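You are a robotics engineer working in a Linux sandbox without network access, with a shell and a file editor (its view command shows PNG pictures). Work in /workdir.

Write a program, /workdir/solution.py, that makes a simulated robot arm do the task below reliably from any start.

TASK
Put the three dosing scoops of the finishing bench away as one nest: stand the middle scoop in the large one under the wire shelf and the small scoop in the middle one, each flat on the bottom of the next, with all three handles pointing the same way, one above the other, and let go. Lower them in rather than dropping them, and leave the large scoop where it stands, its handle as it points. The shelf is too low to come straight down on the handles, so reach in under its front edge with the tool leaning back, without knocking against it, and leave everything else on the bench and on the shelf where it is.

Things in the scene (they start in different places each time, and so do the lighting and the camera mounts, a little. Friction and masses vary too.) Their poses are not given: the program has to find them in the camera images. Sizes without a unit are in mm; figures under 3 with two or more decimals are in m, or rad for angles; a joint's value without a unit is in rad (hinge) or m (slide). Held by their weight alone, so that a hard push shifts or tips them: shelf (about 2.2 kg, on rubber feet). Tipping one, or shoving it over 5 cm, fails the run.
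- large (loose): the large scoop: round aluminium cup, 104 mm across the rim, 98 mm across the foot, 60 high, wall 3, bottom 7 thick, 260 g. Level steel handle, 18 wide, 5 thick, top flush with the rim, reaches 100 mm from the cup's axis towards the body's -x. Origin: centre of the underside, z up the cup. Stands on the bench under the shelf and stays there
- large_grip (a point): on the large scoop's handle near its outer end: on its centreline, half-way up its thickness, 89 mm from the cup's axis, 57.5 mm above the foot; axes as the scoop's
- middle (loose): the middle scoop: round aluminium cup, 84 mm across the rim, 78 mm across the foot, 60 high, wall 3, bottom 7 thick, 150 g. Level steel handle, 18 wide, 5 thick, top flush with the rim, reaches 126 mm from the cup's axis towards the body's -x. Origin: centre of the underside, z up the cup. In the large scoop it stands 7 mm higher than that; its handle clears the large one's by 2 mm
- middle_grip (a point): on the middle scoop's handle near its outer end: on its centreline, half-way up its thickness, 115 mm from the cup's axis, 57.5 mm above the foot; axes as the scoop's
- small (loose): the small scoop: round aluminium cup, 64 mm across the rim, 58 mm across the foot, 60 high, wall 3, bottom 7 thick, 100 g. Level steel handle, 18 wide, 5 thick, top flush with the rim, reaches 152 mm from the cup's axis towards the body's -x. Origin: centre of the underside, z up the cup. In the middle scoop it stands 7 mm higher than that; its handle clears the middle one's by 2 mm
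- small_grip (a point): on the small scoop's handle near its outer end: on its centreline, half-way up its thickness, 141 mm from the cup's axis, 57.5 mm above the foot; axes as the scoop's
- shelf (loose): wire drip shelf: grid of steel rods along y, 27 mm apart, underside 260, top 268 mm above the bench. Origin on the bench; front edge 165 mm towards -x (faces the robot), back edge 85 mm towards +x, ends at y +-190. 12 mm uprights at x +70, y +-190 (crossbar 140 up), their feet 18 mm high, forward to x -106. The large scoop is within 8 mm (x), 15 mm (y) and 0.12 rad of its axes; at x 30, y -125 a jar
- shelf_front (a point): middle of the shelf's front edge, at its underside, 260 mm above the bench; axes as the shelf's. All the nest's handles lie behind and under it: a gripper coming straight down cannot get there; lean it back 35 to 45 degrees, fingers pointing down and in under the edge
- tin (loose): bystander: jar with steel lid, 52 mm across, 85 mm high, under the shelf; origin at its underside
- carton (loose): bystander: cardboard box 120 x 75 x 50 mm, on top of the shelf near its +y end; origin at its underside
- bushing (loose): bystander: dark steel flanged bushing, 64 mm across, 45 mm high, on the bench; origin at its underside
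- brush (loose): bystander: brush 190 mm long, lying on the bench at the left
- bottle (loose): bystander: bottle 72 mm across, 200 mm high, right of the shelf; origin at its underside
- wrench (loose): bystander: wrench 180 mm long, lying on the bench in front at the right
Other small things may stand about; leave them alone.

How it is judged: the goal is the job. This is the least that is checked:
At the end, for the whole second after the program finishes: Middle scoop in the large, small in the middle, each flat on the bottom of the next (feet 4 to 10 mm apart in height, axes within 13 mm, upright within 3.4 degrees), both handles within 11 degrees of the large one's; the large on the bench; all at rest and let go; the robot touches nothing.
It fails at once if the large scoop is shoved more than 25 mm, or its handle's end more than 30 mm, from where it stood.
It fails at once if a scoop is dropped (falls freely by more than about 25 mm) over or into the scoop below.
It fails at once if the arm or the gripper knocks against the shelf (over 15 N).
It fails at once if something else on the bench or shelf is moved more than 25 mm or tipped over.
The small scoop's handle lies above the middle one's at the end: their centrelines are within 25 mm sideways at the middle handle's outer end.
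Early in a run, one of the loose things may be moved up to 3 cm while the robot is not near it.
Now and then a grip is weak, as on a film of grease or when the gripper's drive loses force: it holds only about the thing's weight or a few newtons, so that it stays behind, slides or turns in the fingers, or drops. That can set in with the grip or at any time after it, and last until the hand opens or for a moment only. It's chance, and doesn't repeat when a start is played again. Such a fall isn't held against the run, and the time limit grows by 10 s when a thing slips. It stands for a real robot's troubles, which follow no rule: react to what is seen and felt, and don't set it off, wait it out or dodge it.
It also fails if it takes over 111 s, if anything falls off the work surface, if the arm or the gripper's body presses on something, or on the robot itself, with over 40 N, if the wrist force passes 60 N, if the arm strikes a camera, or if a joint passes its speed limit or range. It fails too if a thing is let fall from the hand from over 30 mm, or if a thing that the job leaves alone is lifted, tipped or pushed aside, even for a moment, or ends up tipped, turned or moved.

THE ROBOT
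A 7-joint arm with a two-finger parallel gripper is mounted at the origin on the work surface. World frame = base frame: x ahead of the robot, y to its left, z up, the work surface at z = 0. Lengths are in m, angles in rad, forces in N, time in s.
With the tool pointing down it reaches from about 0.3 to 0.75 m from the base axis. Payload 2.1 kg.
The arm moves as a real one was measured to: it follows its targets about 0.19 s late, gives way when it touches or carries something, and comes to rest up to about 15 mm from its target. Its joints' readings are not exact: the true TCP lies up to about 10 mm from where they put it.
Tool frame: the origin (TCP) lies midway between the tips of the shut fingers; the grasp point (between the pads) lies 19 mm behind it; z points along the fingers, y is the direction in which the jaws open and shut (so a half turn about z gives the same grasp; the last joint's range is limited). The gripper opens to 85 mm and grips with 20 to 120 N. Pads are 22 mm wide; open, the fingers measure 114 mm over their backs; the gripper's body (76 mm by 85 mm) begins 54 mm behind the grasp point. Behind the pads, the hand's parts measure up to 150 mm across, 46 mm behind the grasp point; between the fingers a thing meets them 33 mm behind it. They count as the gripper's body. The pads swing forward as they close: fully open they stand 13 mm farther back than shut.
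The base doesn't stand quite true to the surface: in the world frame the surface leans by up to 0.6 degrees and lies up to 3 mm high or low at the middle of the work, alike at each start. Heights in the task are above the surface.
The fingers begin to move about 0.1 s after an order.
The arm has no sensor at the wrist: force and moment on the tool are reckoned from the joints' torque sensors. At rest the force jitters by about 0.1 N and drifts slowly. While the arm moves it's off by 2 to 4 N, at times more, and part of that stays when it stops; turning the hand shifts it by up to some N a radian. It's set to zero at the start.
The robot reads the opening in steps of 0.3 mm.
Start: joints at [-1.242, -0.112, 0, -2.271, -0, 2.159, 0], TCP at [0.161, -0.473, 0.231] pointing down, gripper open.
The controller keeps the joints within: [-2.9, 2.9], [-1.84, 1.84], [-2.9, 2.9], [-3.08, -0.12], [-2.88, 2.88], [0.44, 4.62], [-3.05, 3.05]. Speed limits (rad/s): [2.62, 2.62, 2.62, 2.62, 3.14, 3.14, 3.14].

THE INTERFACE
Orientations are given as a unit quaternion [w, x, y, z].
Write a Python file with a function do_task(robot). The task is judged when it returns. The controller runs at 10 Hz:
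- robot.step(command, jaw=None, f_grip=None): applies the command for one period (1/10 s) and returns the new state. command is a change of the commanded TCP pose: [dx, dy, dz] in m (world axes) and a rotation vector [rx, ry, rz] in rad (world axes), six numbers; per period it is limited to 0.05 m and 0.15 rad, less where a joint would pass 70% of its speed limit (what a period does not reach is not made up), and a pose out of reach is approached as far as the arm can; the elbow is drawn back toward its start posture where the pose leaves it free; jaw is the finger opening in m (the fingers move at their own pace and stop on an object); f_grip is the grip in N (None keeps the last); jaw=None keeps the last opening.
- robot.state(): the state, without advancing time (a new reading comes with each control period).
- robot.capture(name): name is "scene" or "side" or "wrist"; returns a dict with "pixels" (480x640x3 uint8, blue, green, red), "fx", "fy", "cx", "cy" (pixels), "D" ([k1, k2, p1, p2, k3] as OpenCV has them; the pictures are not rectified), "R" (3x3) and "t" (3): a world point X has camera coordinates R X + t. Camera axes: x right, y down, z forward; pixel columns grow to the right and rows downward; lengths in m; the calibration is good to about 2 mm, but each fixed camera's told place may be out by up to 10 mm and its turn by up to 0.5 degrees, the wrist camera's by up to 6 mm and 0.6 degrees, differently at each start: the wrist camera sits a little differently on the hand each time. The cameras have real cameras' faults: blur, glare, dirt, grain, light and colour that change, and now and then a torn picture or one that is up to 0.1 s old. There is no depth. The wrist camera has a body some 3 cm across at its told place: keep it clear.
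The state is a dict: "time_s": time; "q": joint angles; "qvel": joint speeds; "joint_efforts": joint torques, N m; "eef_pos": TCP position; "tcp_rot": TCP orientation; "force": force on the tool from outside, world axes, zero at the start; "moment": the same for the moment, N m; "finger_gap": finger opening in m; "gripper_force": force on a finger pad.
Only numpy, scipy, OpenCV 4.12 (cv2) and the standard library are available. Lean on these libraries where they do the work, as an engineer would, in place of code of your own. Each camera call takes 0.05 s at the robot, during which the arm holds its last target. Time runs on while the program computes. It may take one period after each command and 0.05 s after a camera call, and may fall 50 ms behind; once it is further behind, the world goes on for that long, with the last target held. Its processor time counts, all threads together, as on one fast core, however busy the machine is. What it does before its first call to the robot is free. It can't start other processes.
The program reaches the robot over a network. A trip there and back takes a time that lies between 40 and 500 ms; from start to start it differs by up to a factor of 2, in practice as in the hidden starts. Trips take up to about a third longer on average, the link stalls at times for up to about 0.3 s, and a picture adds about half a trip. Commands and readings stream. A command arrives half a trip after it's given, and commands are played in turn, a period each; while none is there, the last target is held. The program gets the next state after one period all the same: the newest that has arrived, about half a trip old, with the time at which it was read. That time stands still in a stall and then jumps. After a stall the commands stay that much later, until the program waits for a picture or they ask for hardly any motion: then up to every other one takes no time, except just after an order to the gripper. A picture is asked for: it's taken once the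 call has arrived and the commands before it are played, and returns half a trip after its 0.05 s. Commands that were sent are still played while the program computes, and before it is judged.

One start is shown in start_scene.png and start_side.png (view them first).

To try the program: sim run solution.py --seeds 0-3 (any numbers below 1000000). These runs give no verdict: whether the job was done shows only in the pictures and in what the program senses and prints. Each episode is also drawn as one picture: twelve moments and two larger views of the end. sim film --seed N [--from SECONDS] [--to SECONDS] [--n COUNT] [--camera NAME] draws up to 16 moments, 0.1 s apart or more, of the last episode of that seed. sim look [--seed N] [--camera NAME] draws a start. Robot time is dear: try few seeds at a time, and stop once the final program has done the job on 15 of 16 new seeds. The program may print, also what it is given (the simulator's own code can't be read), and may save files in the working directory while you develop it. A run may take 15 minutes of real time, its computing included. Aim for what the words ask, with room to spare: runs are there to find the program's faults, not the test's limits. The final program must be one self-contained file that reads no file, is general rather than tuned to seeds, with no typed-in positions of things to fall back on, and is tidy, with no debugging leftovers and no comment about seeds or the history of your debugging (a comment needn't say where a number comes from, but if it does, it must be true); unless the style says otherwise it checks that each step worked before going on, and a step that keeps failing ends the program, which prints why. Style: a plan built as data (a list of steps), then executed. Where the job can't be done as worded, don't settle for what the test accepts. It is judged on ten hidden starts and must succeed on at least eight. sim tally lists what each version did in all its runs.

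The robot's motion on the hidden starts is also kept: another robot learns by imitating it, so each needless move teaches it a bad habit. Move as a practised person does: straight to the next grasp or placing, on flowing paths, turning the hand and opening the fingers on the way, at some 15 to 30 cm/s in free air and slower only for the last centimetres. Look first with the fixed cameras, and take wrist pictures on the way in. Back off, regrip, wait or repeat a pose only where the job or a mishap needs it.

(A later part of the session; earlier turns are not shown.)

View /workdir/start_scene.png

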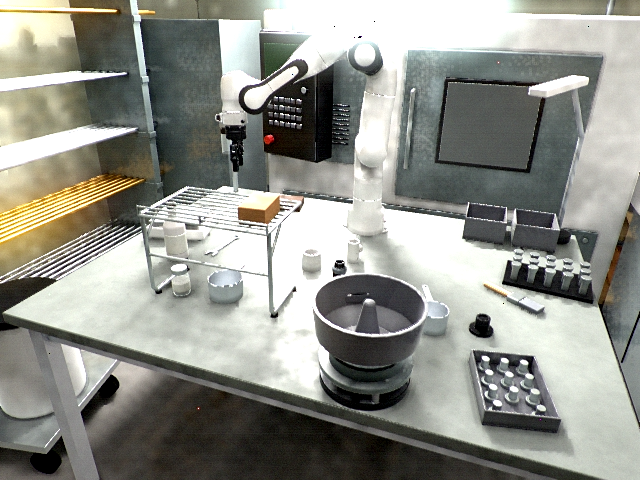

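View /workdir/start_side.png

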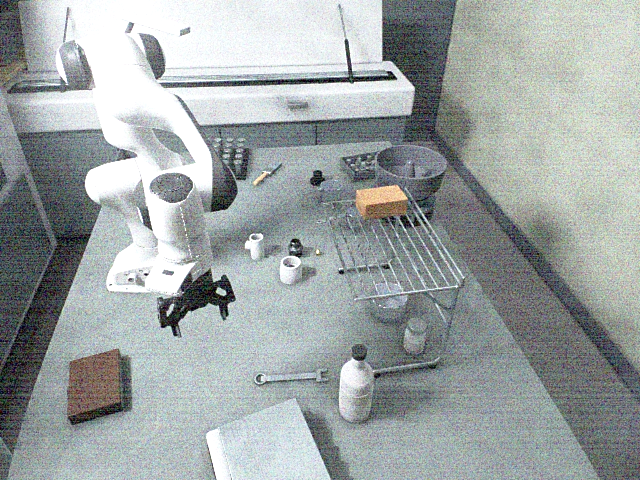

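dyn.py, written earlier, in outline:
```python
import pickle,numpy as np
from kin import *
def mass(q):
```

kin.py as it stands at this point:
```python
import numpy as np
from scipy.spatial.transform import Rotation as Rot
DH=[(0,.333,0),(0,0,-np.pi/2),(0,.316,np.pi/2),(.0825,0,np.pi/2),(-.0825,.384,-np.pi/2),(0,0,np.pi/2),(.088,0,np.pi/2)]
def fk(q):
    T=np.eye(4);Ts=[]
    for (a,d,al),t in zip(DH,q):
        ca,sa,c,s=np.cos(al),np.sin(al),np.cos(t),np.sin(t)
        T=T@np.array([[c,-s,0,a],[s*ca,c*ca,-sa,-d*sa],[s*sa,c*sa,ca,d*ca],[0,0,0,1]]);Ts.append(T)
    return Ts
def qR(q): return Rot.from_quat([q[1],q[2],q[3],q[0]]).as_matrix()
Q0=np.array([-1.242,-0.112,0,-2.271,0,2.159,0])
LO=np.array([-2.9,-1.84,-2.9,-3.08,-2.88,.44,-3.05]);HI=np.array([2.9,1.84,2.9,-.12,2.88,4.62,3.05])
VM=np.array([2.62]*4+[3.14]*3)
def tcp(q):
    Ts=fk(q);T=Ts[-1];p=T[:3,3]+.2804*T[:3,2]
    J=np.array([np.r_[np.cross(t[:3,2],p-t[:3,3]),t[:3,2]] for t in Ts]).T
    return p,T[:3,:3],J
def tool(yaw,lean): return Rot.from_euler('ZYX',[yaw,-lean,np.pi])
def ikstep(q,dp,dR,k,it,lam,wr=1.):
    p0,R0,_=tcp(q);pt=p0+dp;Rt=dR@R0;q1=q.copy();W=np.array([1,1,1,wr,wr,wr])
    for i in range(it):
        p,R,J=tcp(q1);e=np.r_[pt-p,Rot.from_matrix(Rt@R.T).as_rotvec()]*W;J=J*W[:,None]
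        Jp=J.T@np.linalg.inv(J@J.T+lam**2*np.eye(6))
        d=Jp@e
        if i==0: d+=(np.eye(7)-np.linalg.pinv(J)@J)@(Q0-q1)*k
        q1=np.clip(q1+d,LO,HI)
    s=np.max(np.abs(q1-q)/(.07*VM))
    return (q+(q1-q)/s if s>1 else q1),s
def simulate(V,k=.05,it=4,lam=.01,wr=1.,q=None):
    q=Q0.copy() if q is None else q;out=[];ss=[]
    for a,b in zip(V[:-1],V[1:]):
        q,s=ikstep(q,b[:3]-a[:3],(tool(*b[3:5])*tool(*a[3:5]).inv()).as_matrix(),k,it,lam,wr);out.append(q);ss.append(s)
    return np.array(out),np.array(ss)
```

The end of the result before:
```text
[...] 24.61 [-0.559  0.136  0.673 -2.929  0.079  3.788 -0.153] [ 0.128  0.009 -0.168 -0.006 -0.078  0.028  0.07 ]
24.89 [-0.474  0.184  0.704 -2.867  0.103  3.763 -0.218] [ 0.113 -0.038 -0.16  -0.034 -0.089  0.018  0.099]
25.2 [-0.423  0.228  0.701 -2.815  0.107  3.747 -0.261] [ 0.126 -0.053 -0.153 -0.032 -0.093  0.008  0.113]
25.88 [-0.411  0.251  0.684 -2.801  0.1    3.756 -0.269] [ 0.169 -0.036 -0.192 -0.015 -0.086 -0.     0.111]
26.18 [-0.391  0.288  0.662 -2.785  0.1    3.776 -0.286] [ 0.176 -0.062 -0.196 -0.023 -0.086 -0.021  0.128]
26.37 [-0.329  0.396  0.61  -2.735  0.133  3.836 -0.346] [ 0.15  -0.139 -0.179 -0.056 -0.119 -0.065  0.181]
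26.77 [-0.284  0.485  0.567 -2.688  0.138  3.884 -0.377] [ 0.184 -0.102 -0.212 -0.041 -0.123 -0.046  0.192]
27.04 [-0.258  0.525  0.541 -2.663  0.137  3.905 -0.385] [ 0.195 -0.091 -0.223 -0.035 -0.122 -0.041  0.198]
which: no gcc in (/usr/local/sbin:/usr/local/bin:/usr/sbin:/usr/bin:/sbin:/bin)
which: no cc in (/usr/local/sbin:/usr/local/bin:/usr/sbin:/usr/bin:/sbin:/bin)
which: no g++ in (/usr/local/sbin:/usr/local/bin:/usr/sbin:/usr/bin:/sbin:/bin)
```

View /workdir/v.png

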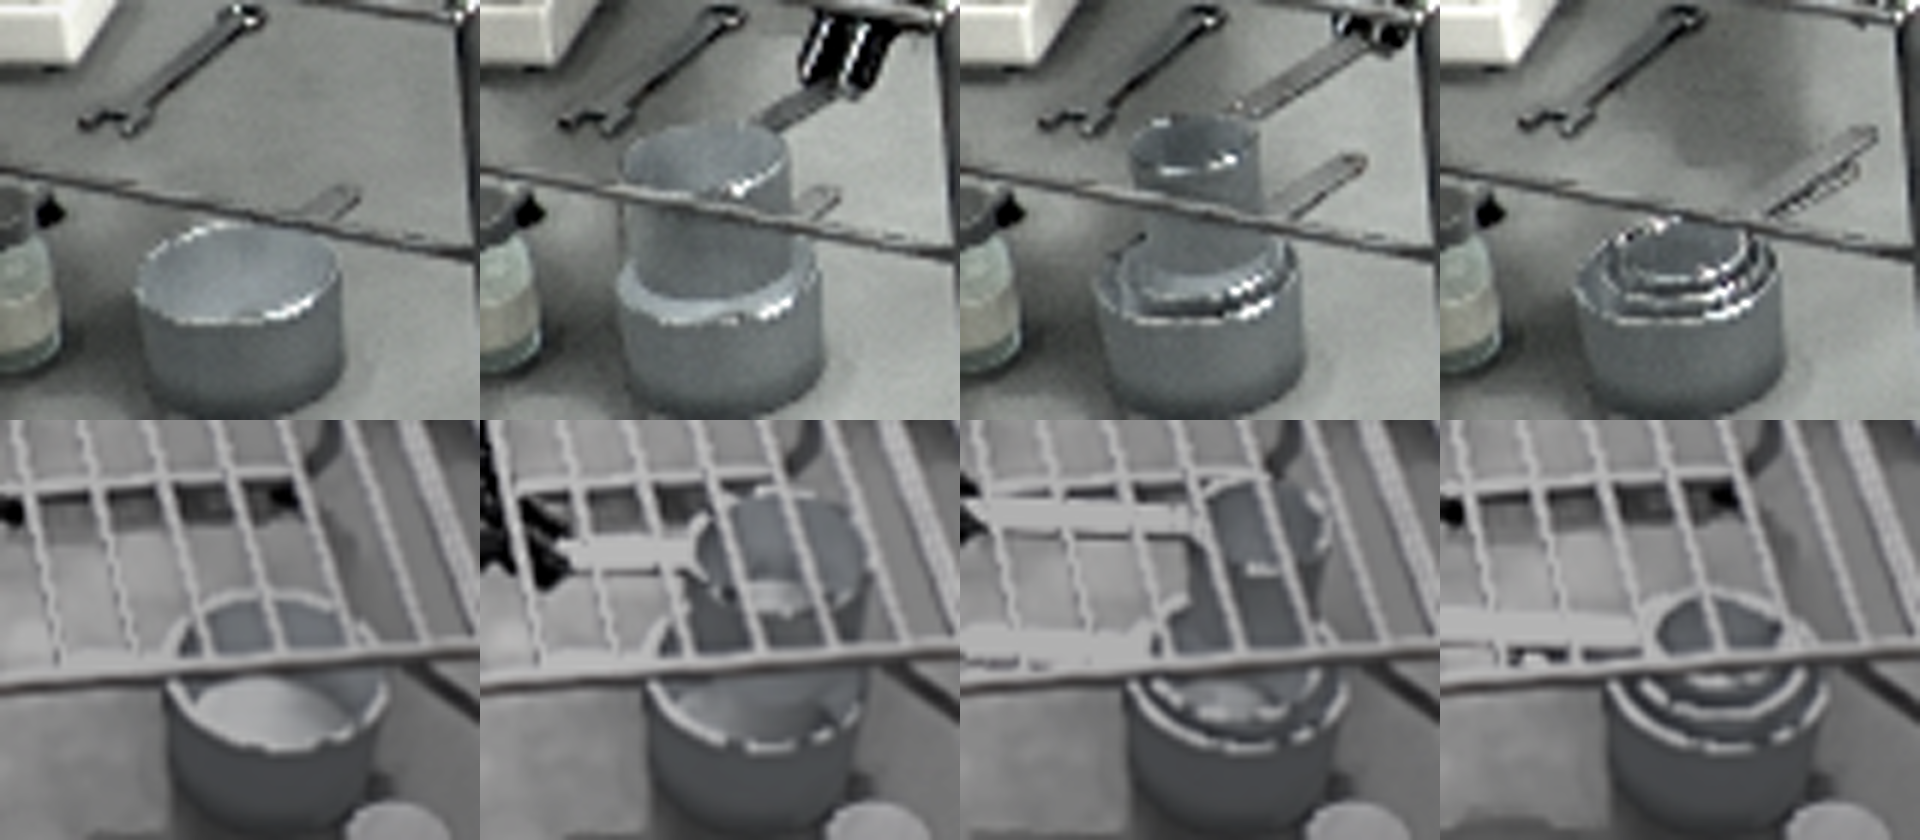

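```bash
cd /workdir; cat > ns.py <<'E'
from dyn import *
d=pickle.load(open('data/r_0.pkl','rb'));d1=pickle.load(open('data/p1_0.pkl','rb'))
X=[];Y=[]
for S in([l['s'] for l in d['log']],[s for v,s in d1['log']]):
    q=np.array([s['q'] for s in S]);n0=None
    for i in range(0,len(q)-4,4):
        m=(q[i]+q[i+4])/2;J=tcp(m)[2];n=np.linalg.svd(J)[2][-1];n*=np.sign(n[0]-n[2])
        y=n@(q[i+4]-q[i])/4;X.append(n*(Q0-m));Y.append(y)
        print(round(S[i]['time_s'],1),m,'n',n.round(2),'v %.4f'%y,'pull %.2f'%(n@(Q0-m)))
X=np.array(X);Y=np.array(Y);w=np.linalg.lstsq(X,Y,rcond=None)[0];print(w,Y.std(),(Y-X@w).std())
E
python3 ns.py
```

```text
1.1 [-1.242 -0.112  0.002 -2.272 -0.     2.163 -0.   ] n [ 0.71  0.   -0.7   0.   -0.09 -0.    0.07] v -0.0005 pull 0.00
1.6 [-1.224 -0.146  0.018 -2.341  0.     2.271  0.   ] n [ 0.7   0.   -0.69 -0.   -0.13  0.    0.1 ] v 0.0011 pull -0.00
1.9 [-1.167 -0.257  0.047 -2.537  0.011  2.542 -0.004] n [ 0.65  0.01 -0.66 -0.   -0.3   0.    0.21] v 0.0060 pull -0.01
2.3 [-1.057 -0.373  0.056 -2.784  0.056  2.912 -0.03 ] n [ 0.42  0.01 -0.53 -0.01 -0.6   0.01  0.43] v 0.0028 pull -0.01
2.7 [-0.853 -0.369  0.002 -2.971  0.093  3.295 -0.06 ] n [ 0.15  0.01  0.07  0.01  0.79 -0.   -0.59] v 0.0114 pull -0.16
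3.1 [-0.647 -0.194 -0.053 -3.04   0.057  3.611 -0.051] n [ 0.68 -0.01 -0.57  0.    0.36  0.01 -0.31] v 0.0168 pull -0.47
3.5 [-0.529  0.012 -0.018 -3.02   0.015  3.796 -0.03 ] n [ 0.71  0.   -0.71 -0.   -0.01 -0.    0.01] v 0.0017 pull -0.52
3.9 [-0.419  0.11   0.075 -2.977  0.031  3.849 -0.023] n [ 0.68 -0.01 -0.71 -0.   -0.11 -0.    0.12] v 0.0021 pull -0.50
4.4 [-0.289  0.144  0.176 -2.946  0.096  3.857 -0.027] n [ 0.67 -0.02 -0.71 -0.   -0.14 -0.01  0.16] v 0.0015 pull -0.49
4.7 [-0.14   0.158  0.272 -2.931  0.236  3.862 -0.059] n [ 0.67 -0.03 -0.7  -0.01 -0.15 -0.02  0.17] v 0.0011 pull -0.46
5.1 [ 0.056  0.183  0.353 -2.885  0.477  3.864 -0.131] n [ 0.67 -0.05 -0.7  -0.02 -0.15 -0.05  0.2 ] v 0.0101 pull -0.43
5.5 [ 0.301  0.239  0.371 -2.777  0.753  3.864 -0.229] n [ 0.66 -0.07 -0.69 -0.04 -0.14 -0.1   0.22] v 0.0306 pull -0.43
5.9 [ 0.57   0.321  0.306 -2.608  0.999  3.851 -0.35 ] n [ 0.66 -0.08 -0.68 -0.05 -0.1  -0.16  0.23] v 0.0467 pull -0.52
6.4 [ 0.798  0.387  0.175 -2.471  1.147  3.811 -0.437] n [ 0.66 -0.06 -0.68 -0.05 -0.06 -0.2   0.22] v 0.0548 pull -0.72
7.2 [ 0.91   0.406  0.07  -2.433  1.178  3.772 -0.449] n [ 0.66 -0.03 -0.68 -0.05 -0.06 -0.21  0.22] v 0.0182 pull -0.85
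7.5 [ 0.947  0.432  0.01  -2.433  1.115  3.752 -0.38 ] n [ 0.65 -0.02 -0.67 -0.06 -0.11 -0.21  0.28] v 0.0289 pull -0.85
7.9 [ 0.983  0.487 -0.06  -2.433  0.995  3.745 -0.254] n [ 0.61 -0.   -0.64 -0.08 -0.19 -0.2   0.36] v 0.0344 pull -0.81
8.3 [ 1.033  0.525 -0.127 -2.433  0.914  3.738 -0.16 ] n [ 0.58  0.02 -0.62 -0.09 -0.24 -0.19  0.41] v 0.0285 pull -0.84
8.7 [ 1.094  0.539 -0.197 -2.433  0.867  3.719 -0.098] n [ 0.56  0.04 -0.6  -0.09 -0.28 -0.18  0.45] v 0.0317 pull -0.89
9.4 [ 1.145  0.546 -0.257 -2.436  0.831  3.7   -0.049] n [ 0.54  0.05 -0.59 -0.09 -0.32 -0.17  0.48] v 0.0185 pull -0.93
9.8 [ 1.183  0.551 -0.3   -2.443  0.804  3.688 -0.011] n [ 0.52  0.06 -0.57 -0.09 -0.34 -0.16  0.49] v 0.0193 pull -0.96
10.2 [ 1.235  0.554 -0.355 -2.45   0.784  3.668  0.018] n [ 0.5   0.07 -0.56 -0.09 -0.37 -0.16  0.51] v 0.0221 pull -0.98
10.6 [ 1.37   0.521 -0.488 -2.458  0.829  3.604 -0.012] n [ 0.46  0.09 -0.52 -0.1  -0.43 -0.15  0.54] v 0.0308 pull -0.96
11.0 [ 1.57   0.458 -0.68  -2.48   0.923  3.512 -0.092] n [ 0.39  0.1  -0.47 -0.12 -0.5  -0.13  0.58] v 0.0197 pull -0.81
11.7 [ 1.668  0.425 -0.776 -2.502  0.965  3.471 -0.133] n [ 0.35  0.1  -0.42 -0.13 -0.55 -0.11  0.6 ] v 0.0017 pull -0.68
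12.1 [ 1.614  0.375 -0.783 -2.573  0.879  3.511 -0.11 ] n [ 0.41  0.11 -0.49 -0.11 -0.5  -0.11  0.55] v 0.0154 pull -1.00
12.5 [ 1.428  0.248 -0.782 -2.732  0.644  3.607 -0.058] n [ 0.55  0.11 -0.62 -0.06 -0.37 -0.08  0.4 ] v -0.0065 pull -1.63
12.9 [ 1.138  0.112 -0.803 -2.887  0.293  3.695  0.003] n [ 0.65  0.07 -0.7  -0.01 -0.2  -0.02  0.21] v -0.0218 pull -2.04
13.3 [ 0.832  0.053 -0.882 -2.957 -0.14   3.761  0.108] n [ 0.68  0.05 -0.71  0.   -0.1   0.01  0.11] v -0.0145 pull -2.09
13.7 [ 0.576  0.13  -0.935 -2.921 -0.475  3.866  0.257] n [ 0.65  0.13 -0.69  0.03 -0.18  0.06  0.23] v -0.0102 pull -2.08
14.1 [ 0.337  0.257 -0.812 -2.836 -0.579  3.954  0.336] n [ 0.62  0.19 -0.66  0.04 -0.2   0.11  0.31] v -0.0740 pull -1.98
14.9 [ 0.178  0.304 -0.659 -2.793 -0.566  3.97   0.322] n [ 0.62  0.16 -0.66  0.04 -0.19  0.11  0.31] v -0.0228 pull -1.78
15.3 [ 0.065  0.304 -0.575 -2.77  -0.552  3.965  0.288] n [ 0.63  0.14 -0.67  0.04 -0.18  0.1   0.3 ] v -0.0470 pull -1.62
15.7 [-0.121  0.311 -0.466 -2.704 -0.594  3.93   0.269] n [ 0.64  0.11 -0.67  0.04 -0.18  0.1   0.29] v -0.0479 pull -1.42
16.0 [-0.309  0.336 -0.349 -2.622 -0.664  3.881  0.269] n [ 0.63  0.09 -0.67  0.05 -0.18  0.12  0.31] v -0.0444 pull -1.25
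16.5 [-0.459  0.355 -0.22  -2.581 -0.691  3.849  0.268] n [ 0.63  0.06 -0.67  0.05 -0.19  0.12  0.32] v -0.0437 pull -1.07
17.7 [-0.546  0.357 -0.133 -2.576 -0.691  3.833  0.254] n [ 0.63  0.04 -0.67  0.05 -0.2   0.12  0.32] v -0.0159 pull -0.94
18.1 [-0.6    0.367 -0.083 -2.577 -0.679  3.83   0.209] n [ 0.62  0.03 -0.67  0.05 -0.2   0.12  0.33] v -0.0262 pull -0.86
18.5 [-0.647  0.407 -0.028 -2.578 -0.627  3.842  0.136] n [ 0.61  0.02 -0.66  0.05 -0.22  0.12  0.36] v -0.0238 pull -0.76
18.9 [-0.681  0.471  0.02  -2.578 -0.559  3.881  0.059] n [ 0.6   0.01 -0.64  0.05 -0.24  0.12  0.39] v -0.0217 pull -0.67
19.3 [-0.717  0.516  0.062 -2.578 -0.516  3.916  0.001] n [ 0.59 -0.   -0.63  0.05 -0.24  0.12  0.41] v -0.0167 pull -0.59
19.7 [-0.751  0.532  0.101 -2.578 -0.49   3.926 -0.036] n [ 0.59 -0.02 -0.63  0.05 -0.24  0.12  0.42] v -0.0161 pull -0.51
20.1 [-0.788  0.539  0.14  -2.577 -0.472  3.928 -0.065] n [ 0.59 -0.03 -0.63  0.05 -0.25  0.11  0.43] v -0.0156 pull -0.43
20.8 [-0.818  0.543  0.173 -2.577 -0.46   3.928 -0.087] n [ 0.58 -0.04 -0.63  0.05 -0.25  0.11  0.43] v -0.0096 pull -0.37
21.2 [-0.844  0.542  0.197 -2.578 -0.455  3.928 -0.101] n [ 0.58 -0.05 -0.63  0.05 -0.25  0.11  0.43] v -0.0094 pull -0.33
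21.6 [-0.892  0.499  0.224 -2.62  -0.463  3.928 -0.107] n [ 0.59 -0.05 -0.64  0.05 -0.24  0.11  0.41] v -0.0136 pull -0.27
22.0 [-0.951  0.407  0.25  -2.697 -0.499  3.914 -0.097] n [ 0.62 -0.05 -0.66  0.04 -0.22  0.1   0.35] v -0.0065 pull -0.22
22.4 [-0.984  0.35   0.266 -2.739 -0.529  3.892 -0.079] n [ 0.63 -0.05 -0.67  0.04 -0.21  0.09  0.32] v -0.0031 pull -0.19
23.1 [-0.982  0.325  0.294 -2.77  -0.528  3.883 -0.068] n [ 0.64 -0.05 -0.67  0.04 -0.21  0.09  0.3 ] v -0.0044 pull -0.17
23.5 [-0.884  0.268  0.352 -2.842 -0.42   3.88  -0.065] n [ 0.64 -0.05 -0.68  0.03 -0.2   0.06  0.27] v 0.0061 pull -0.13
23.9 [-0.677  0.195  0.423 -2.912 -0.196  3.859 -0.065] n [ 0.65 -0.05 -0.7   0.01 -0.19  0.02  0.22] v 0.0155 pull -0.11
24.3 [-0.485  0.152  0.489 -2.933 -0.034  3.825 -0.079] n [ 0.66 -0.05 -0.7   0.   -0.17  0.    0.19] v 0.0091 pull -0.14
24.7 [-0.365  0.152  0.534 -2.9    0.011  3.785 -0.115] n [ 0.65 -0.06 -0.7  -0.   -0.19 -0.    0.21] v 0.0068 pull -0.16
25.1 [-0.281  0.187  0.52  -2.843  0.014  3.759 -0.147] n [ 0.63 -0.07 -0.69 -0.   -0.24 -0.    0.26] v 0.0198 pull -0.18
25.9 [-0.22   0.226  0.471 -2.808  0.014  3.758 -0.159] n [ 0.61 -0.07 -0.68 -0.   -0.27 -0.    0.3 ] v 0.0129 pull -0.23
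26.3 [-0.157  0.295  0.41  -2.773  0.014  3.791 -0.171] n [ 0.59 -0.08 -0.66 -0.   -0.3  -0.    0.35] v 0.0217 pull -0.27
26.7 [-0.089  0.393  0.344 -2.721  0.014  3.843 -0.184] n [ 0.57 -0.08 -0.64 -0.   -0.31 -0.    0.4 ] v 0.0136 pull -0.32
27.0 [-0.037  0.45   0.294 -2.686  0.014  3.874 -0.187] n [ 0.57 -0.07 -0.63 -0.   -0.31 -0.    0.42] v 0.0142 pull -0.37
27.5 [ 0.007  0.466  0.25  -2.674  0.008  3.887 -0.181] n [ 0.57 -0.07 -0.63 -0.   -0.31 -0.    0.43] v 0.0136 pull -0.43
28.2 [ 0.034  0.466  0.22  -2.673 -0.005  3.891 -0.166] n [ 0.57 -0.06 -0.63  0.   -0.3   0.    0.42] v 0.0088 pull -0.49
28.6 [ 0.053  0.466  0.199 -2.673 -0.015  3.894 -0.151] n [ 0.57 -0.05 -0.63  0.   -0.3   0.    0.42] v 0.0078 pull -0.53
29.0 [ 0.065  0.462  0.184 -2.672 -0.028  3.895 -0.133] n [ 0.58 -0.05 -0.64  0.   -0.3   0.01  0.42] v 0.0065 pull -0.57
29.4 [ 0.069  0.391  0.178 -2.677 -0.057  3.84  -0.09 ] n [ 0.58 -0.04 -0.65  0.01 -0.3   0.01  0.39] v 0.0106 pull -0.62
29.8 [ 0.068  0.255  0.171 -2.715 -0.1    3.743 -0.033] n [ 0.61 -0.02 -0.68  0.01 -0.27  0.01  0.31] v 0.0093 pull -0.71
30.5 [ 0.067  0.184  0.158 -2.75  -0.123  3.7   -0.004] n [ 0.63 -0.02 -0.69  0.01 -0.23  0.01  0.25] v 0.0025 pull -0.76
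30.9 [ 0.063  0.17   0.141 -2.766 -0.127  3.7    0.004] n [ 0.64 -0.01 -0.7   0.01 -0.22  0.01  0.24] v 0.0038 pull -0.78
31.3 [ 0.021  0.124  0.089 -2.821 -0.146  3.704  0.019] n [ 0.66 -0.01 -0.71  0.01 -0.17  0.01  0.17] v 0.0037 pull -0.81
31.7 [-0.063  0.065  0.003 -2.899 -0.192  3.722  0.035] n [ 0.69  0.   -0.71  0.   -0.09  0.01  0.09] v 0.0020 pull -0.84
32.1 [-0.158  0.03  -0.084 -2.948 -0.257  3.748  0.054] n [ 0.7   0.   -0.71  0.   -0.04  0.    0.04] v -0.0016 pull -0.84
32.5 [-0.249  0.019 -0.142 -2.964 -0.314  3.77   0.073] n [ 0.7   0.   -0.71  0.   -0.02  0.    0.02] v -0.0088 pull -0.81
33.4 [-0.294  0.018 -0.155 -2.964 -0.337  3.78   0.082] n [ 0.7   0.   -0.71  0.   -0.02  0.    0.02] v -0.0021 pull -0.79
33.8 [-0.327  0.039 -0.161 -2.936 -0.383  3.781  0.102] n [ 0.7   0.01 -0.71  0.   -0.04  0.01  0.05] v -0.0056 pull -0.79
34.2 [-0.4    0.11  -0.171 -2.844 -0.481  3.781  0.149] n [ 0.68  0.02 -0.71  0.02 -0.11  0.03  0.13] v -0.0091 pull -0.81
34.6 [-0.479  0.185 -0.145 -2.755 -0.545  3.776  0.181] n [ 0.66  0.03 -0.7   0.03 -0.17  0.05  0.21] v -0.0190 pull -0.81
35.0 [-0.544  0.21  -0.089 -2.724 -0.557  3.766  0.186] n [ 0.65  0.02 -0.69  0.03 -0.19  0.06  0.24] v -0.0195 pull -0.75
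36.2 [-0.582  0.211 -0.048 -2.721 -0.549  3.757  0.184] n [ 0.65  0.02 -0.69  0.03 -0.19  0.06  0.24] v -0.0083 pull -0.70
36.6 [-0.591  0.23  -0.021 -2.721 -0.493  3.758  0.151] n [ 0.64  0.01 -0.69  0.03 -0.21  0.06  0.26] v -0.0141 pull -0.65
37.0 [-0.591  0.284  0.001 -2.721 -0.412  3.802  0.088] n [ 0.63  0.01 -0.68  0.03 -0.24  0.06  0.3 ] v -0.0099 pull -0.61
37.4 [-0.592  0.336  0.013 -2.72  -0.364  3.858  0.044] n [ 0.62  0.01 -0.67  0.03 -0.24  0.06  0.33] v -0.0050 pull -0.59
37.6 [-0.603  0.379  0.032 -2.711 -0.34   3.878  0.016] n [ 0.61  0.   -0.66  0.03 -0.25  0.06  0.35] v -0.0116 pull -0.55
38.2 [-0.629  0.41   0.062 -2.701 -0.316  3.882 -0.014] n [ 0.6  -0.01 -0.65  0.03 -0.27  0.06  0.38] v -0.0142 pull -0.49
39.0 [-0.646  0.414  0.083 -2.697 -0.301  3.882 -0.029] n [ 0.6  -0.01 -0.65  0.03 -0.27  0.06  0.38] v -0.0029 pull -0.45
39.4 [-0.656  0.415  0.094 -2.696 -0.296  3.882 -0.035] n [ 0.6  -0.01 -0.65  0.03 -0.27  0.06  0.38] v -0.0051 pull -0.43
39.8 [-0.674  0.409  0.108 -2.703 -0.294  3.887 -0.041] n [ 0.6  -0.02 -0.65  0.03 -0.26  0.06  0.37] v -0.0059 pull -0.41
40.2 [-0.707  0.346  0.121 -2.757 -0.306  3.893 -0.042] n [ 0.62 -0.02 -0.67  0.02 -0.24  0.05  0.33] v -0.0075 pull -0.38
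0.8 [-1.241 -0.112  0.002 -2.271 -0.     2.159  0.   ] n [ 0.71  0.   -0.7   0.   -0.09 -0.    0.07] v -0.0005 pull 0.00
1.2 [-1.216 -0.133  0.022 -2.307  0.     2.185 -0.019] n [ 0.71  0.   -0.69 -0.   -0.11  0.    0.09] v 0.0016 pull -0.00
1.6 [-1.133 -0.219  0.066 -2.423  0.018  2.264 -0.089] n [ 0.69  0.01 -0.68 -0.   -0.19  0.    0.15] v 0.0060 pull -0.01
2.0 [-1.001 -0.329  0.106 -2.563  0.069  2.369 -0.194] n [ 0.65  0.02 -0.65 -0.   -0.31  0.01  0.23] v 0.0081 pull -0.02
2.4 [-0.859 -0.395  0.12  -2.655  0.126  2.46  -0.294] n [ 0.61  0.03 -0.63 -0.01 -0.39  0.03  0.28] v 0.0103 pull -0.03
3.1 [-0.784 -0.416  0.117 -2.69   0.15   2.502 -0.342] n [ 0.59  0.02 -0.62 -0.01 -0.42  0.04  0.3 ] v 0.0025 pull -0.04
3.5 [-0.732 -0.45   0.113 -2.721  0.161  2.504 -0.344] n [ 0.58  0.02 -0.61 -0.01 -0.44  0.04  0.32] v 0.0109 pull -0.06
3.9 [-0.612 -0.541  0.136 -2.796  0.202  2.511 -0.344] n [ 0.53  0.03 -0.58 -0.02 -0.5   0.06  0.36] v 0.0049 pull -0.05
4.2 [-0.423 -0.659  0.215 -2.898  0.293  2.556 -0.318] n [ 0.46  0.05 -0.54 -0.03 -0.57  0.09  0.4 ] v 0.0004 pull 0.01
4.7 [-0.197 -0.726  0.344 -2.992  0.422  2.693 -0.252] n [ 0.37  0.07 -0.49 -0.04 -0.64  0.11  0.43] v -0.0042 pull 0.11
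5.1 [-0.024 -0.693  0.466 -3.038  0.525  2.887 -0.183] n [ 0.27  0.06 -0.44 -0.06 -0.7   0.11  0.47] v -0.0016 pull 0.24
5.5 [ 0.049 -0.618  0.532 -3.046  0.566  3.026 -0.145] n [ 0.2   0.03 -0.38 -0.07 -0.74  0.08  0.51] v 0.0007 pull 0.33
6.1 [ 0.063 -0.585  0.548 -3.045  0.572  3.07  -0.137] n [ 0.17  0.02 -0.36 -0.07 -0.75  0.07  0.52] v -0.0000 pull 0.36
6.8 [ 0.063 -0.546  0.579 -3.043  0.575  3.13  -0.12 ] n [ 0.12  0.   -0.32 -0.07 -0.76  0.06  0.54] v 0.0004 pull 0.42
7.2 [-0.051 -0.403  0.783 -3.012  0.601  3.31  -0.081] n [-0.05 -0.07 -0.14 -0.09 -0.77 -0.01  0.6 ] v -0.0169 pull 0.61
7.6 [-0.525 -0.234  1.327 -2.94   0.616  3.508 -0.042] n [ 0.08  0.22  0.07  0.09  0.71  0.09 -0.65] v 0.0030 pull -0.66
8.0 [-0.999 -0.195  1.797 -2.89   0.515  3.598  0.071] n [ 0.37 -0.21 -0.49 -0.07 -0.54 -0.08  0.53] v 0.0073 pull 1.09
8.4 [-1.109 -0.239  1.885 -2.882  0.386  3.611  0.202] n [ 0.36 -0.2  -0.48 -0.05 -0.55 -0.06  0.53] v 0.0246 pull 1.00
9.6 [-1.092 -0.259  1.848 -2.888  0.344  3.612  0.243] n [ 0.31 -0.22 -0.44 -0.05 -0.59 -0.06  0.56] v 0.0117 pull 0.86
10.0 [-1.035 -0.255  1.74  -2.937  0.336  3.64   0.242] n [ 0.24 -0.25 -0.39 -0.05 -0.61 -0.06  0.59] v 0.0191 pull 0.72
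10.4 [-0.826 -0.191  1.426 -3.025  0.367  3.715  0.146] n [ 0.14  0.34  0.02  0.06  0.66  0.1  -0.64] v 0.0592 pull -0.32
10.8 [-0.689 -0.061  1.184 -3.071  0.417  3.799 -0.008] n [ 0.69  0.13 -0.64  0.02  0.21  0.05 -0.22] v 0.0079 pull 0.23
11.2 [-0.754  0.019  1.207 -3.073  0.438  3.84  -0.079] n [ 0.7  -0.04 -0.71 -0.01 -0.06 -0.02  0.07] v -0.0250 pull 0.57
11.9 [-0.918  0.044  1.372 -3.073  0.477  3.853 -0.127] n [ 0.59 -0.21 -0.65 -0.04 -0.27 -0.08  0.31] v -0.0947 pull 1.01
12.3 [-1.221  0.206  1.62  -3.073  0.629  3.922 -0.398] n [ 0.3   0.48 -0.23  0.09  0.46  0.24 -0.59] v 0.0960 pull -0.67
12.7 [-1.608  0.54   1.794 -3.072  0.811  3.984 -0.893] n [ 0.32  0.52 -0.27  0.1   0.33  0.35 -0.56] v 0.0929 pull -1.07
13.1 [-1.993  0.776  1.871 -3.035  0.899  3.875 -1.324] n [ 0.29  0.5  -0.2   0.11  0.37  0.38 -0.57] v 0.0171 pull -1.50
13.5 [-2.22   0.818  1.856 -2.95   0.921  3.682 -1.563] n [ 0.23  0.4  -0.1   0.13  0.52  0.3  -0.63] v 0.0091 pull -1.81
13.9 [-2.281  0.791  1.813 -2.886  0.909  3.572 -1.64 ] n [ 0.17  0.31 -0.03  0.13  0.61  0.21 -0.66] v -0.0089 pull -1.92
14.3 [-2.293  0.753  1.8   -2.872  0.864  3.533 -1.611] n [ 0.15  0.26  0.    0.13  0.65  0.17 -0.67] v -0.0241 pull -1.85
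15.0 [-2.304  0.725  1.769 -2.861  0.791  3.495 -1.569] n [ 0.12  0.21  0.04  0.12  0.69  0.12 -0.66] v -0.0212 pull -1.78
15.4 [-2.31   0.699  1.678 -2.808  0.68   3.418 -1.538] n [-0.07 -0.13 -0.09 -0.1  -0.73 -0.05  0.65] v 0.0344 pull 1.69
15.8 [-2.304  0.678  1.593 -2.756  0.555  3.355 -1.479] n [-0.04 -0.07 -0.12 -0.09 -0.75 -0.01  0.64] v 0.0346 pull 1.54
[ 0.006 -0.032  0.032  1.765  0.178  0.084  0.038] 0.02478002669840666 0.01796860527815618
```

```bash
cd /workdir; cat > ns2.py <<'E'
from dyn import *
from scipy.optimize import least_squares
d=pickle.load(open('data/r_0.pkl','rb'));L=d['log'];q=np.array([l['s']['q'] for l in L])
def sim(w):
    x=d['s0']['q'].copy();p,R,J=tcp(x);out=[]
    for l in L:
        p=p+l['d'][:3];R=Rot.from_rotvec(l['d'][3:]).as_matrix()@R
        for it in range(2):
            p1,R1,J=tcp(x);Jp=np.linalg.pinv(J);dq=Jp@np.r_[p-p1,Rot.from_matrix(R@R1.T).as_rotvec()]
            if it==0: dq+=(np.eye(7)-Jp@J)@(w*(Q0-x))
            x=x+dq
        out.append(x)
    return np.array(out)
def res(w):
    Q=sim(w);return (Q[:-3]-q[3:])[::3].ravel()
for k in(.03,.05,.07,.1,.15): print(k,res(np.r_[0,[k]*6]).std())
r=least_squares(res,np.r_[0,[.07]*6],x_scale=.01,max_nfev=12);print(r.x,r.fun.reshape(-1,7).std(0))
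E
python3 ns2.py
```

```text
0.03 0.09685265293667705
0.05 0.04643360597176151
0.07 0.05556857957701514
0.1 0.09076858122603126
0.15 0.13083468409230997
[ 0.001  0.359  0.033  0.569  0.125  0.072 -0.08 ] [0.042 0.045 0.024 0.035 0.044 0.026 0.033]
```

```bash
cd /workdir; python3 - <<'E'
import re
s=open('kin.py').read()
s=s.replace("@(Q0-q1)*k","@((Q0-q1)*[0,1,1,1,1,1,1])*k").replace("k=.05,it=4","k=.055,it=3")
open('kin.py','w').write(s)
s=open('dyn.py').read().replace("k=.025","k=.055")
open('dyn.py','w').write(s)
E
cat > fitdyn.py <<'E'
import sys
from dyn import *
from scipy.optimize import least_squares
dt=.02
def prep(n):
    D=load(n);ts=np.arange(D['t'][0]-.1,D['t'][-1],dt)
    qi=np.array([np.interp(ts,D['t'],D['q'][:,j]) for j in range(7)]).T
    D['ts']=ts;D['J']=np.array([tcp(q)[2] for q in qi]);D['M']=np.array([mass(q) for q in qi])
    held=np.interp(ts,D['t'],D['held'])>.5;z=np.array([l['s']['eef_pos'][2] for l in D['d']['log']])
    zi=np.interp(ts,D['t'],z);k=np.cumsum(np.r_[0,np.diff(held.astype(int))>0])
    D['w']=held*np.where(k==1,1.47,.98)*np.clip((zi-.062)/.004,0,1)
    D['Jm']=np.array([tcp(q)[2] for q in D['q']]);D['use']=~(D['held']&(z<.075))
    tt=np.c_[D['tc'],D['tc']+.0999].ravel();D['tt']=tt;D['qq']=np.stack([D['qc'][:-1],D['qc'][1:]],1).reshape(-1,7)
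    return D
def unpack(X):
    E=np.exp(X);return E[:,:7],E[:,7:9],E[:,9:16],E[:,16:18],E[:,18:25],E[:,25],X[:,26:]
def sim(X,D,k):
    Kq,Kx,Dq,Dx,F,v0,dl=unpack(X);B=len(X);ts=D['ts']
    qc=np.array([[np.interp(ts-d,D['tt'],D['qq'][:,j]) for j in range(7)] for d in dl[:,k]]).transpose(2,0,1)
    q=np.tile(D['d']['s0']['q'],(B,1));v=np.zeros((B,7));out=[];I=np.eye(7);f=np.zeros((B,7))
    for i in range(len(ts)):
        out.append(q);J=D['J'][i];A,R=J[:3].T@J[:3],J[3:].T@J[3:];M=D['M'][i]+.1*I
        K=Kq[:,:,None]*I+Kx[:,0,None,None]*A+Kx[:,1,None,None]*R;C=Dq[:,:,None]*I+Dx[:,0,None,None]*A+Dx[:,1,None,None]*R
        H=M/dt+C+K*dt*.5;b=np.einsum('bij,bj->bi',K,qc[i]-q)+v@M/dt-D['w'][i]*(J[2]-.1*J[4])
        for it in range(5): v=np.linalg.solve(H+(F/np.sqrt(v*v+v0[:,None]**2+(it==0)*1e-4))[:,:,None]*I,b[...,None])[...,0]
        q=q+v*dt
    out=np.array(out);u=(D['t']-ts[0])/dt;i=np.clip(u.astype(int),0,len(ts)-2);a=(u-i)[:,None,None]
    return (out[i]*(1-a)+out[i+1]*a).transpose(1,0,2)
def resid(X,Ds):
    r=[]
    for k,D in enumerate(Ds):
        e=sim(X,D,k)-D['q'];x=np.einsum('tij,btj->bti',D['Jm'],e)*np.array([1e3]*3+[150]*3)
        r.append(np.concatenate([x,e*10],2)[:,D['use']].reshape(len(X),-1))
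    return np.concatenate(r+[(X-X0)[:,:26]*3],1)
if __name__=='__main__':
    Ds=[prep(int(a)) for a in sys.argv[1:]]
    X0=np.r_[np.log([40,30,50,25,35,25,10,400,15,4,6,5,5,3,2,1,37,2,.6,.8,.6,.8,.6,.3,.3,.003]),[.15]*len(Ds)]
    def jac(x):
        h=np.r_[[.02]*26,[.005]*len(Ds)];R=resid(np.vstack([x,x+np.diag(h)]),Ds);return ((R[1:]-R[0])/h[:,None]).T
    r=least_squares(lambda x:resid(x[None],Ds)[0],X0,jac,x_scale=np.r_[[1]*26,[.1]*len(Ds)],loss='soft_l1',f_scale=2,max_nfev=25,verbose=1)
    for a in unpack(r.x[None]): print(a[0])
    e=r.fun[:-26].reshape(-1,13);print(e.std(0),np.median(abs(e),0));np.save('dynfit.npy',r.x)
E
time OMP_NUM_THREADS=1 python3 fitdyn.py 0
```

```text
`xtol` termination condition is satisfied.
Function evaluations 24, initial cost 4.8165e+03, final cost 3.1206e+03, first-order optimality 2.14e-01.
[49.732 11.665 80.089 14.091 19.399 18.701  9.067]
[150.799   6.583]
[ 9.009  3.799 16.488  3.616  3.502  2.914  1.853]
[23.61   1.747]
[0.921 0.214 0.485 0.657 0.63  0.482 0.279]
0.0018246898484210316
[0.047]
[1.69  7.705 2.682 0.537 0.878 1.877 0.445 0.111 0.448 0.084 0.219 0.085 0.268] [0.892 0.961 2.028 0.346 0.698 0.458 0.243 0.067 0.287 0.025 0.107 0.065 0.109]

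real	0m11.712s
user	0m11.585s
sys	0m0.074s
```

```bash
cd /workdir; cat > rs.py <<'E'
from fitdyn import *
np.set_printoptions(precision=1,suppress=True,linewidth=200,floatmode='fixed')
D=prep(0);x=np.load('dynfit.npy');e=(sim(x[None],D,0)-D['q'])[0];X=np.einsum('tij,tj->ti',D['Jm'],e)*np.array([1e3]*3+[57]*3)
V=np.einsum('tij,tj->ti',D['Jm'],np.array([l['s']['qvel'] for l in D['d']['log']]))[:,:3]*100
for i in range(0,len(X),4): print(round(D['t'][i],1),X[i],V[i],(e[i]*100))
E
python3 rs.py
```

```text
1.2 [ 0.0  0.0  0.0 -0.0 -0.0 -0.0] [-0.0 -0.0  0.0] [ 0.0 -0.0 -0.0 -0.0 -0.0  0.0  0.0]
1.6 [-0.4 -0.8  0.9 -0.2 -0.1 -0.1] [ 3.1 -1.0 -1.3] [-0.0 -0.1 -0.1  0.0  0.0  0.2 -0.0]
2.0 [-5.6 -2.8  1.5  0.5 -0.0 -0.8] [11.3  6.0 -0.5] [-0.7  0.4 -0.6  1.1  0.3 -1.5 -0.1]
2.3 [-2.6 -3.4 -0.8  0.8 -0.1 -0.7] [9.8 9.1 0.6] [-0.2  1.1 -0.8  1.4  0.9 -1.3 -0.4]
2.7 [-0.8 -1.9  2.5  0.5 -0.2 -0.3] [10.7 11.6 -2.4] [ 1.0 -0.4 -1.9  0.9 -0.7 -1.8  0.6]
3.2 [-2.4 -4.5  1.3 -0.1  0.0 -0.5] [ 13.6  15.2 -10.9] [-3.0  0.0  1.3  0.4 -2.0 -0.4  1.5]
3.6 [-1.1 -3.0  3.5 -0.1 -0.6 -0.7] [ 10.7  14.8 -12.7] [-4.9 -0.7  4.3 -0.2 -0.1  0.5  1.0]
3.9 [-0.3  0.9  2.3  0.1 -0.5 -0.1] [13.2 20.9 -3.1] [-3.8 -0.4  3.9 -0.5  0.1  0.9  0.3]
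4.4 [-0.2 -0.3  2.2  0.0 -0.5 -0.3] [ 9.0 22.6 -0.4] [-2.1 -0.2  2.3 -0.4  0.7  0.9 -0.0]
4.7 [-0.9 -0.4  2.9 -0.0 -0.4 -0.2] [ 0.8 23.4 -0.4] [ 0.4 -0.8 -0.2 -0.6  0.4  0.5  0.3]
5.1 [-0.1  4.8  3.6 -0.1 -0.5 -0.2] [-1.1 15.5  0.3] [ 6.2 -0.8 -3.7 -0.1  2.4  0.4  0.7]
5.6 [-0.4 11.2  4.5 -0.0 -0.8  0.3] [-1.7 22.0  0.1] [10.8 -0.5 -7.1  0.7  2.3  0.4  1.2]
5.9 [-0.2 10.6  3.4 -0.2 -0.8  0.3] [-1.5 20.6 -0.2] [ 9.8  0.2 -6.8  1.7  2.6  0.1  0.0]
6.4 [ 0.2  4.3  1.2 -0.2 -0.4  0.1] [-0.2 13.6 -1.5] [ 5.4  0.3 -4.5  1.1  1.2 -0.4  0.0]
7.2 [-0.6 -0.5  0.4 -0.0 -0.2 -0.2] [-0.0  0.0  0.1] [ 1.4 -0.0 -1.3 -0.3  0.1  0.1  0.7]
7.5 [ 0.2  0.4  0.8  0.1 -0.3 -0.1] [-0.1 -0.4 -1.8] [ 1.4  0.1 -1.3 -0.1 -0.4  0.2  1.1]
7.9 [-0.1  1.5  2.9  0.2 -0.3  0.0] [ 3.4 -1.8 -6.7] [ 0.9 -0.4 -0.6 -0.1  0.0  0.3  0.3]
8.4 [ 0.2  0.8  1.8  0.1 -0.2  0.0] [ 0.5  1.0 -2.2] [ 0.1 -0.3  0.1 -0.0  0.2  0.2 -0.1]
8.7 [-0.4  0.2  0.5 -0.0 -0.3 -0.0] [1.0 0.8 0.4] [-0.8  0.1  1.1  0.0  0.4  0.9 -0.5]
9.4 [-0.3 -0.6  0.6  0.0 -0.2 -0.1] [ 0.5  0.2 -0.1] [-1.8 -0.2  2.0  0.0  1.0  1.1 -1.3]
9.8 [-0.1  0.4 -0.0  0.1 -0.2 -0.1] [0.0 0.0 0.1] [-2.3  0.0  2.7  0.5  1.7  1.2 -2.0]
10.2 [ 1.1  1.6 -0.2  0.1 -0.2 -0.1] [-0.2 -0.1 -0.2] [-2.6  0.3  3.1  1.2  2.3  1.2 -2.6]
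10.6 [ 1.8  2.9  5.0  0.2 -0.4 -0.0] [ 0.7 -0.2  2.7] [-1.6 -0.9  2.2  1.1  3.5  0.7 -3.8]
11.0 [-2.3  2.8  3.8  0.1 -0.0  0.1] [-0.6  1.3 14.0] [-2.4 -1.8  4.2  1.4  7.8  0.8 -8.3]
11.7 [-0.8  2.5  1.6  0.6  0.3  0.2] [-0.3 -0.6 -0.2] [-5.6 -2.7  6.5  1.7  6.9  1.3 -8.3]
12.1 [-1.5  1.0  0.6  0.3  0.4  0.4] [ 0.0 -5.3 -0.4] [-5.3 -2.7  6.0  1.2  6.2  1.2 -8.0]
12.5 [-2.9  0.3 -4.4 -0.1  0.4  0.3] [  2.2 -27.8  -0.1] [-6.8 -1.4  7.6  0.2  2.7  1.5 -3.8]
12.9 [-3.0  3.6 -2.9 -0.0  0.3  0.7] [ -2.6 -24.0   0.1] [-5.1 -0.5  5.9 -0.2  0.5  0.4 -1.2]
13.3 [ 0.1  1.0  1.2  0.2 -0.0  0.4] [ -2.1 -24.2   0.6] [-2.4 -0.9  2.0 -0.1 -0.8 -0.3 -0.5]
13.7 [ 2.7 -0.5  2.5 -0.1 -0.6 -0.2] [ -1.2 -18.4   3.1] [-4.5  0.1  5.1  0.2  1.7  0.9 -0.7]
14.1 [-1.0 -0.0 -0.6  0.1 -0.1 -0.2] [  4.3 -14.3  -2.9] [-11.5  -3.1  12.4  -1.1   4.2  -1.1  -5.4]
14.9 [-0.2 -0.5  1.7 -0.2 -0.2 -0.2] [ 0.1 -0.5 -0.1] [-7.9 -2.8  8.8 -1.1  3.8 -1.5 -5.2]
15.3 [-0.4 -0.4  2.9  0.2 -0.3 -0.2] [ 1.4 -4.3  0.6] [-8.2 -2.8  8.4 -0.9  2.3 -1.4 -3.8]
15.6 [-2.5  1.6  1.9  0.4 -0.1 -0.2] [  2.1 -12.0   1.3] [-5.4 -2.1  5.6 -1.4  1.3 -0.8 -2.2]
16.0 [-2.8  2.7 -0.9  0.2 -0.2  0.1] [  2.1 -10.6  -1.3] [-2.8 -0.3  3.0 -1.3  1.1  0.9 -1.8]
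16.5 [-2.1  1.8 -0.9  0.2 -0.2  0.0] [ 1.3 -0.2 -1.8] [-1.1  0.1  1.1 -0.9  0.5  1.0 -0.7]
17.7 [-1.0  0.1 -1.5  0.0 -0.0  0.1] [ 0.0 -0.1  0.0] [-0.5  0.4  0.3 -0.1  0.1  0.6 -0.6]
18.1 [-0.9 -0.4 -1.1  0.2 -0.1 -0.2] [-0.5 -1.2  0.1] [-0.3  0.4  0.1 -0.1  0.1  0.7  0.1]
18.5 [-0.3  0.7 -2.1  0.2 -0.0 -0.1] [-1.1 -0.2 -5.9] [ 0.8  0.7 -0.7 -0.0  0.4  0.7  0.2]
18.9 [ 0.1  0.2  0.7  0.0 -0.2 -0.0] [-0.7  0.6 -5.6] [ 1.2  0.1 -1.3  0.0 -0.4  0.7  0.7]
19.3 [ 0.3  0.2  0.6  0.0 -0.2 -0.1] [-0.9  0.2 -2.9] [ 1.9  0.0 -1.9  0.1 -0.4  0.8  1.2]
19.7 [ 2.0 -0.7  3.5 -0.1 -0.8 -0.1] [ 0.3 -0.1 -0.3] [ 2.2  0.0 -2.2  0.3 -0.5  1.8  1.4]
20.1 [ 3.2 -1.7  6.2 -0.2 -0.9 -0.2] [ 0.3 -0.0  0.0] [ 3.0 -0.7 -3.0  0.4 -1.0  1.5  2.4]
20.8 [ 2.5 -1.8  5.3 -0.2 -0.7 -0.2] [ 0.9 -0.2  1.0] [ 4.1 -0.8 -4.3  0.5 -1.4  1.6  3.2]
21.2 [ 1.3 -0.9  2.6 -0.1 -0.5 -0.2] [ 0.3 -0.1  0.5] [ 4.6 -0.4 -4.8  0.5 -1.7  1.6  3.5]
21.6 [ 0.1 -1.4  2.5 -0.1 -0.4 -0.3] [-2.5 -0.9  0.4] [ 4.9 -0.7 -5.3  0.2 -1.7  1.5  3.8]
22.0 [-0.5 -0.2  0.8  0.0 -0.1  0.1] [-6.4  0.9  8.2] [ 5.6 -0.7 -6.3  0.3 -2.8  1.0  3.9]
22.4 [ 0.0  0.0  1.5  0.1  0.0 -0.1] [-2.0  1.6  1.4] [ 6.1 -1.1 -6.4  0.3 -2.2  0.4  3.8]
23.1 [-0.5  0.8  3.3 -0.1  0.1  0.1] [-0.1  1.7 -0.1] [ 5.4 -1.9 -5.8 -0.1 -2.6  0.1  3.7]
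23.5 [ 0.0  1.8  0.3  0.1  0.3 -0.2] [ 0.4 17.4  0.4] [ 6.3 -1.2 -5.8 -0.0 -1.1  0.0  3.2]
23.9 [-1.3 -1.8  0.7  0.3  0.1 -0.7] [ 0.6 23.6  0.6] [ 5.0 -1.2 -5.4 -0.2 -1.2 -0.2  3.1]
24.3 [-0.4 -1.9  3.0  0.0 -0.1 -0.3] [ 0.3 22.5  0.9] [ 3.3 -1.6 -4.0 -0.4 -1.7 -0.5  2.2]
24.7 [ 0.3 -1.5  4.1 -0.1 -0.4 -0.2] [ 0.9 19.2  1.1] [ 5.6 -1.9 -6.2 -0.5 -1.9 -0.1  2.4]
25.1 [-1.7 -2.6  1.4  0.3 -0.3 -0.7] [ 3.4 12.5  0.5] [ 8.1 -1.3 -8.9 -1.0 -2.3  1.2  3.7]
25.9 [-0.3 -2.4  1.2  0.1 -0.3 -0.6] [ 0.1  0.2 -0.3] [ 8.5 -1.1 -9.3 -0.5 -2.7  1.0  4.1]
26.3 [ 0.9 -0.7  2.1  0.1 -0.5 -0.3] [ 1.9  1.6 -3.4] [ 8.3 -0.9 -9.0 -0.2 -3.0  1.2  4.0]
26.7 [ 1.0 -0.5  4.4  0.1 -0.6 -0.2] [ 2.6  1.6 -7.4] [ 6.1 -1.6 -6.7 -0.4 -3.0  0.6  4.3]
27.0 [ 1.3 -0.4  0.7  0.2 -0.4 -0.2] [ 2.0  0.2 -3.3] [ 5.5 -0.3 -6.2  0.2 -3.0  1.0  4.2]
27.5 [ 0.7 -0.5  1.7  0.3 -0.3 -0.2] [ 0.4 -0.1 -0.2] [ 4.4 -0.7 -5.2 -0.2 -3.1  0.6  4.2]
28.2 [ 1.4 -0.4  2.7  0.3 -0.4 -0.1] [ 0.1 -0.0 -0.0] [ 3.4 -0.6 -4.2 -0.1 -2.6  0.5  3.3]
28.6 [ 1.6 -0.3  2.7  0.2 -0.4 -0.0] [-0.1  0.0 -0.1] [ 3.1 -0.6 -3.7  0.0 -2.2  0.4  2.7]
29.0 [ 1.7 -0.2  2.9  0.2 -0.4 -0.0] [ 0.0  0.0 -0.1] [ 2.8 -0.6 -3.4  0.0 -2.1  0.3  2.6]
29.4 [ 3.6  1.0  8.8  0.3 -0.7  0.0] [2.2 1.4 5.3] [ 2.4 -2.1 -2.9 -0.1 -2.2 -0.4  2.7]
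29.8 [-0.3 -0.6  5.0 -0.0  0.1 -0.1] [ 0.5  1.4 13.4] [ 2.3 -2.1 -2.8 -0.5 -1.8 -1.5  2.3]
30.5 [-0.7  2.0  4.6  0.1 -0.1 -0.1] [-0.7 -0.7 -0.4] [ 2.1 -1.6 -1.7 -0.4 -0.5 -0.9  1.5]
30.9 [-0.8 -0.2  3.1  0.1  0.1 -0.3] [-0.5 -2.9  0.5] [ 1.6 -1.4 -1.7 -0.4 -0.5 -1.0  1.4]
31.3 [ -3.3 -34.1   3.2  -0.4   0.4  -3.2] [ -2.0 -13.9   0.1] [-2.3 -3.9 -4.0 -3.5 -1.5 -1.0  1.3]
31.7 [ -5.8 -35.7   6.8  -0.2  -0.3  -3.4] [ -5.0 -19.9   0.9] [-3.6 -4.0 -4.2 -3.3 -2.6 -0.1  1.0]
32.1 [ -6.1 -35.8   7.3  -0.1  -0.6  -3.4] [ -5.2 -19.5   1.3] [-4.6 -3.0 -4.4 -1.8 -3.8  0.0  0.9]
32.5 [ -3.2 -24.1   6.3  -0.2  -0.6  -2.3] [ -4.6 -17.8   0.8] [-3.4 -1.6 -2.8  0.0 -2.8 -0.6  0.8]
33.4 [ 1.5  0.5  4.9 -0.0 -0.4  0.1] [0.1 0.0 0.0] [ 0.7 -1.5 -0.7 -0.1 -0.5 -0.7  0.5]
33.8 [ 0.9 -0.6  4.0  0.0 -0.4 -0.0] [-0.5 -1.1  0.1] [ 0.1 -1.0 -0.6 -0.0 -0.9 -0.3  0.7]
34.2 [ 0.3 -2.1  2.6 -0.0 -0.3 -0.2] [  4.7 -10.8  -0.3] [-1.5 -0.5  1.0  0.0 -0.4  0.1  0.2]
34.6 [-0.6  0.8  1.0  0.1 -0.1 -0.1] [ 3.8 -8.3 -2.5] [-2.4 -0.4  2.5 -0.4  0.4  0.0 -0.3]
35.0 [-0.8  1.1 -0.3  0.3 -0.3 -0.1] [ 1.1  0.3 -0.8] [-1.7  0.2  1.6 -0.4  0.2  0.8 -0.2]
36.2 [-0.1  0.3 -0.1  0.2 -0.2  0.0] [0.1 0.3 0.0] [-1.4  0.2  1.3 -0.1 -0.1  0.5 -0.0]
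36.6 [ 0.6 -0.0 -0.1  0.0 -0.3 -0.1] [ 0.9 -1.3 -0.2] [-0.8  0.4  1.0 -0.0  0.8  0.7 -0.6]
37.0 [-0.3 -0.9  0.6 -0.0 -0.2  0.0] [-0.4  0.1 -4.3] [-0.8  0.1  0.4 -0.0 -0.3  0.5 -0.2]
37.4 [-2.5  0.4 -5.4  0.3  0.8  0.0] [-0.5  0.4 -4.0] [-0.8  0.6  0.6  0.0 -0.2 -0.9 -0.2]
37.6 [-4.0  0.4 -8.8  0.4  1.2  0.0] [ 0.6  0.2 -2.8] [-0.7  1.0  0.3  0.1 -0.2 -1.4 -0.3]
38.2 [ 0.6 -1.0 -0.0 -0.0  0.3 -0.1] [ 0.2 -0.2 -0.9] [ 0.1 -0.3  0.1  0.3  0.4 -1.1 -0.0]
39.0 [ 0.9 -0.8  0.8 -0.1  0.0 -0.1] [ 0.0 -0.1 -0.1] [ 1.3 -0.3 -1.2  0.2 -0.1 -0.4  0.7]
39.4 [ 0.7 -0.6  1.3 -0.1 -0.1 -0.1] [ 0.4 -0.2  0.3] [ 1.4 -0.2 -1.4  0.1 -0.2  0.2  0.8]
39.8 [ 1.3 -0.8  2.0 -0.1 -0.3 -0.2] [ 0.0 -0.2  0.1] [ 1.8 -0.2 -1.7  0.2 -0.3  0.4  1.0]
40.2 [ 1.1 -1.8  4.4 -0.3 -0.1 -0.2] [-4.4 -0.2  3.5] [ 2.0 -1.3 -2.0 -0.0 -0.3 -0.5  1.1]
40.6 [ 0.8 -0.6  1.5 -0.0  0.1  0.0] [-6.2  1.4  8.0] [ 2.3 -0.7 -2.5  0.2 -1.1 -0.7  1.4]
```

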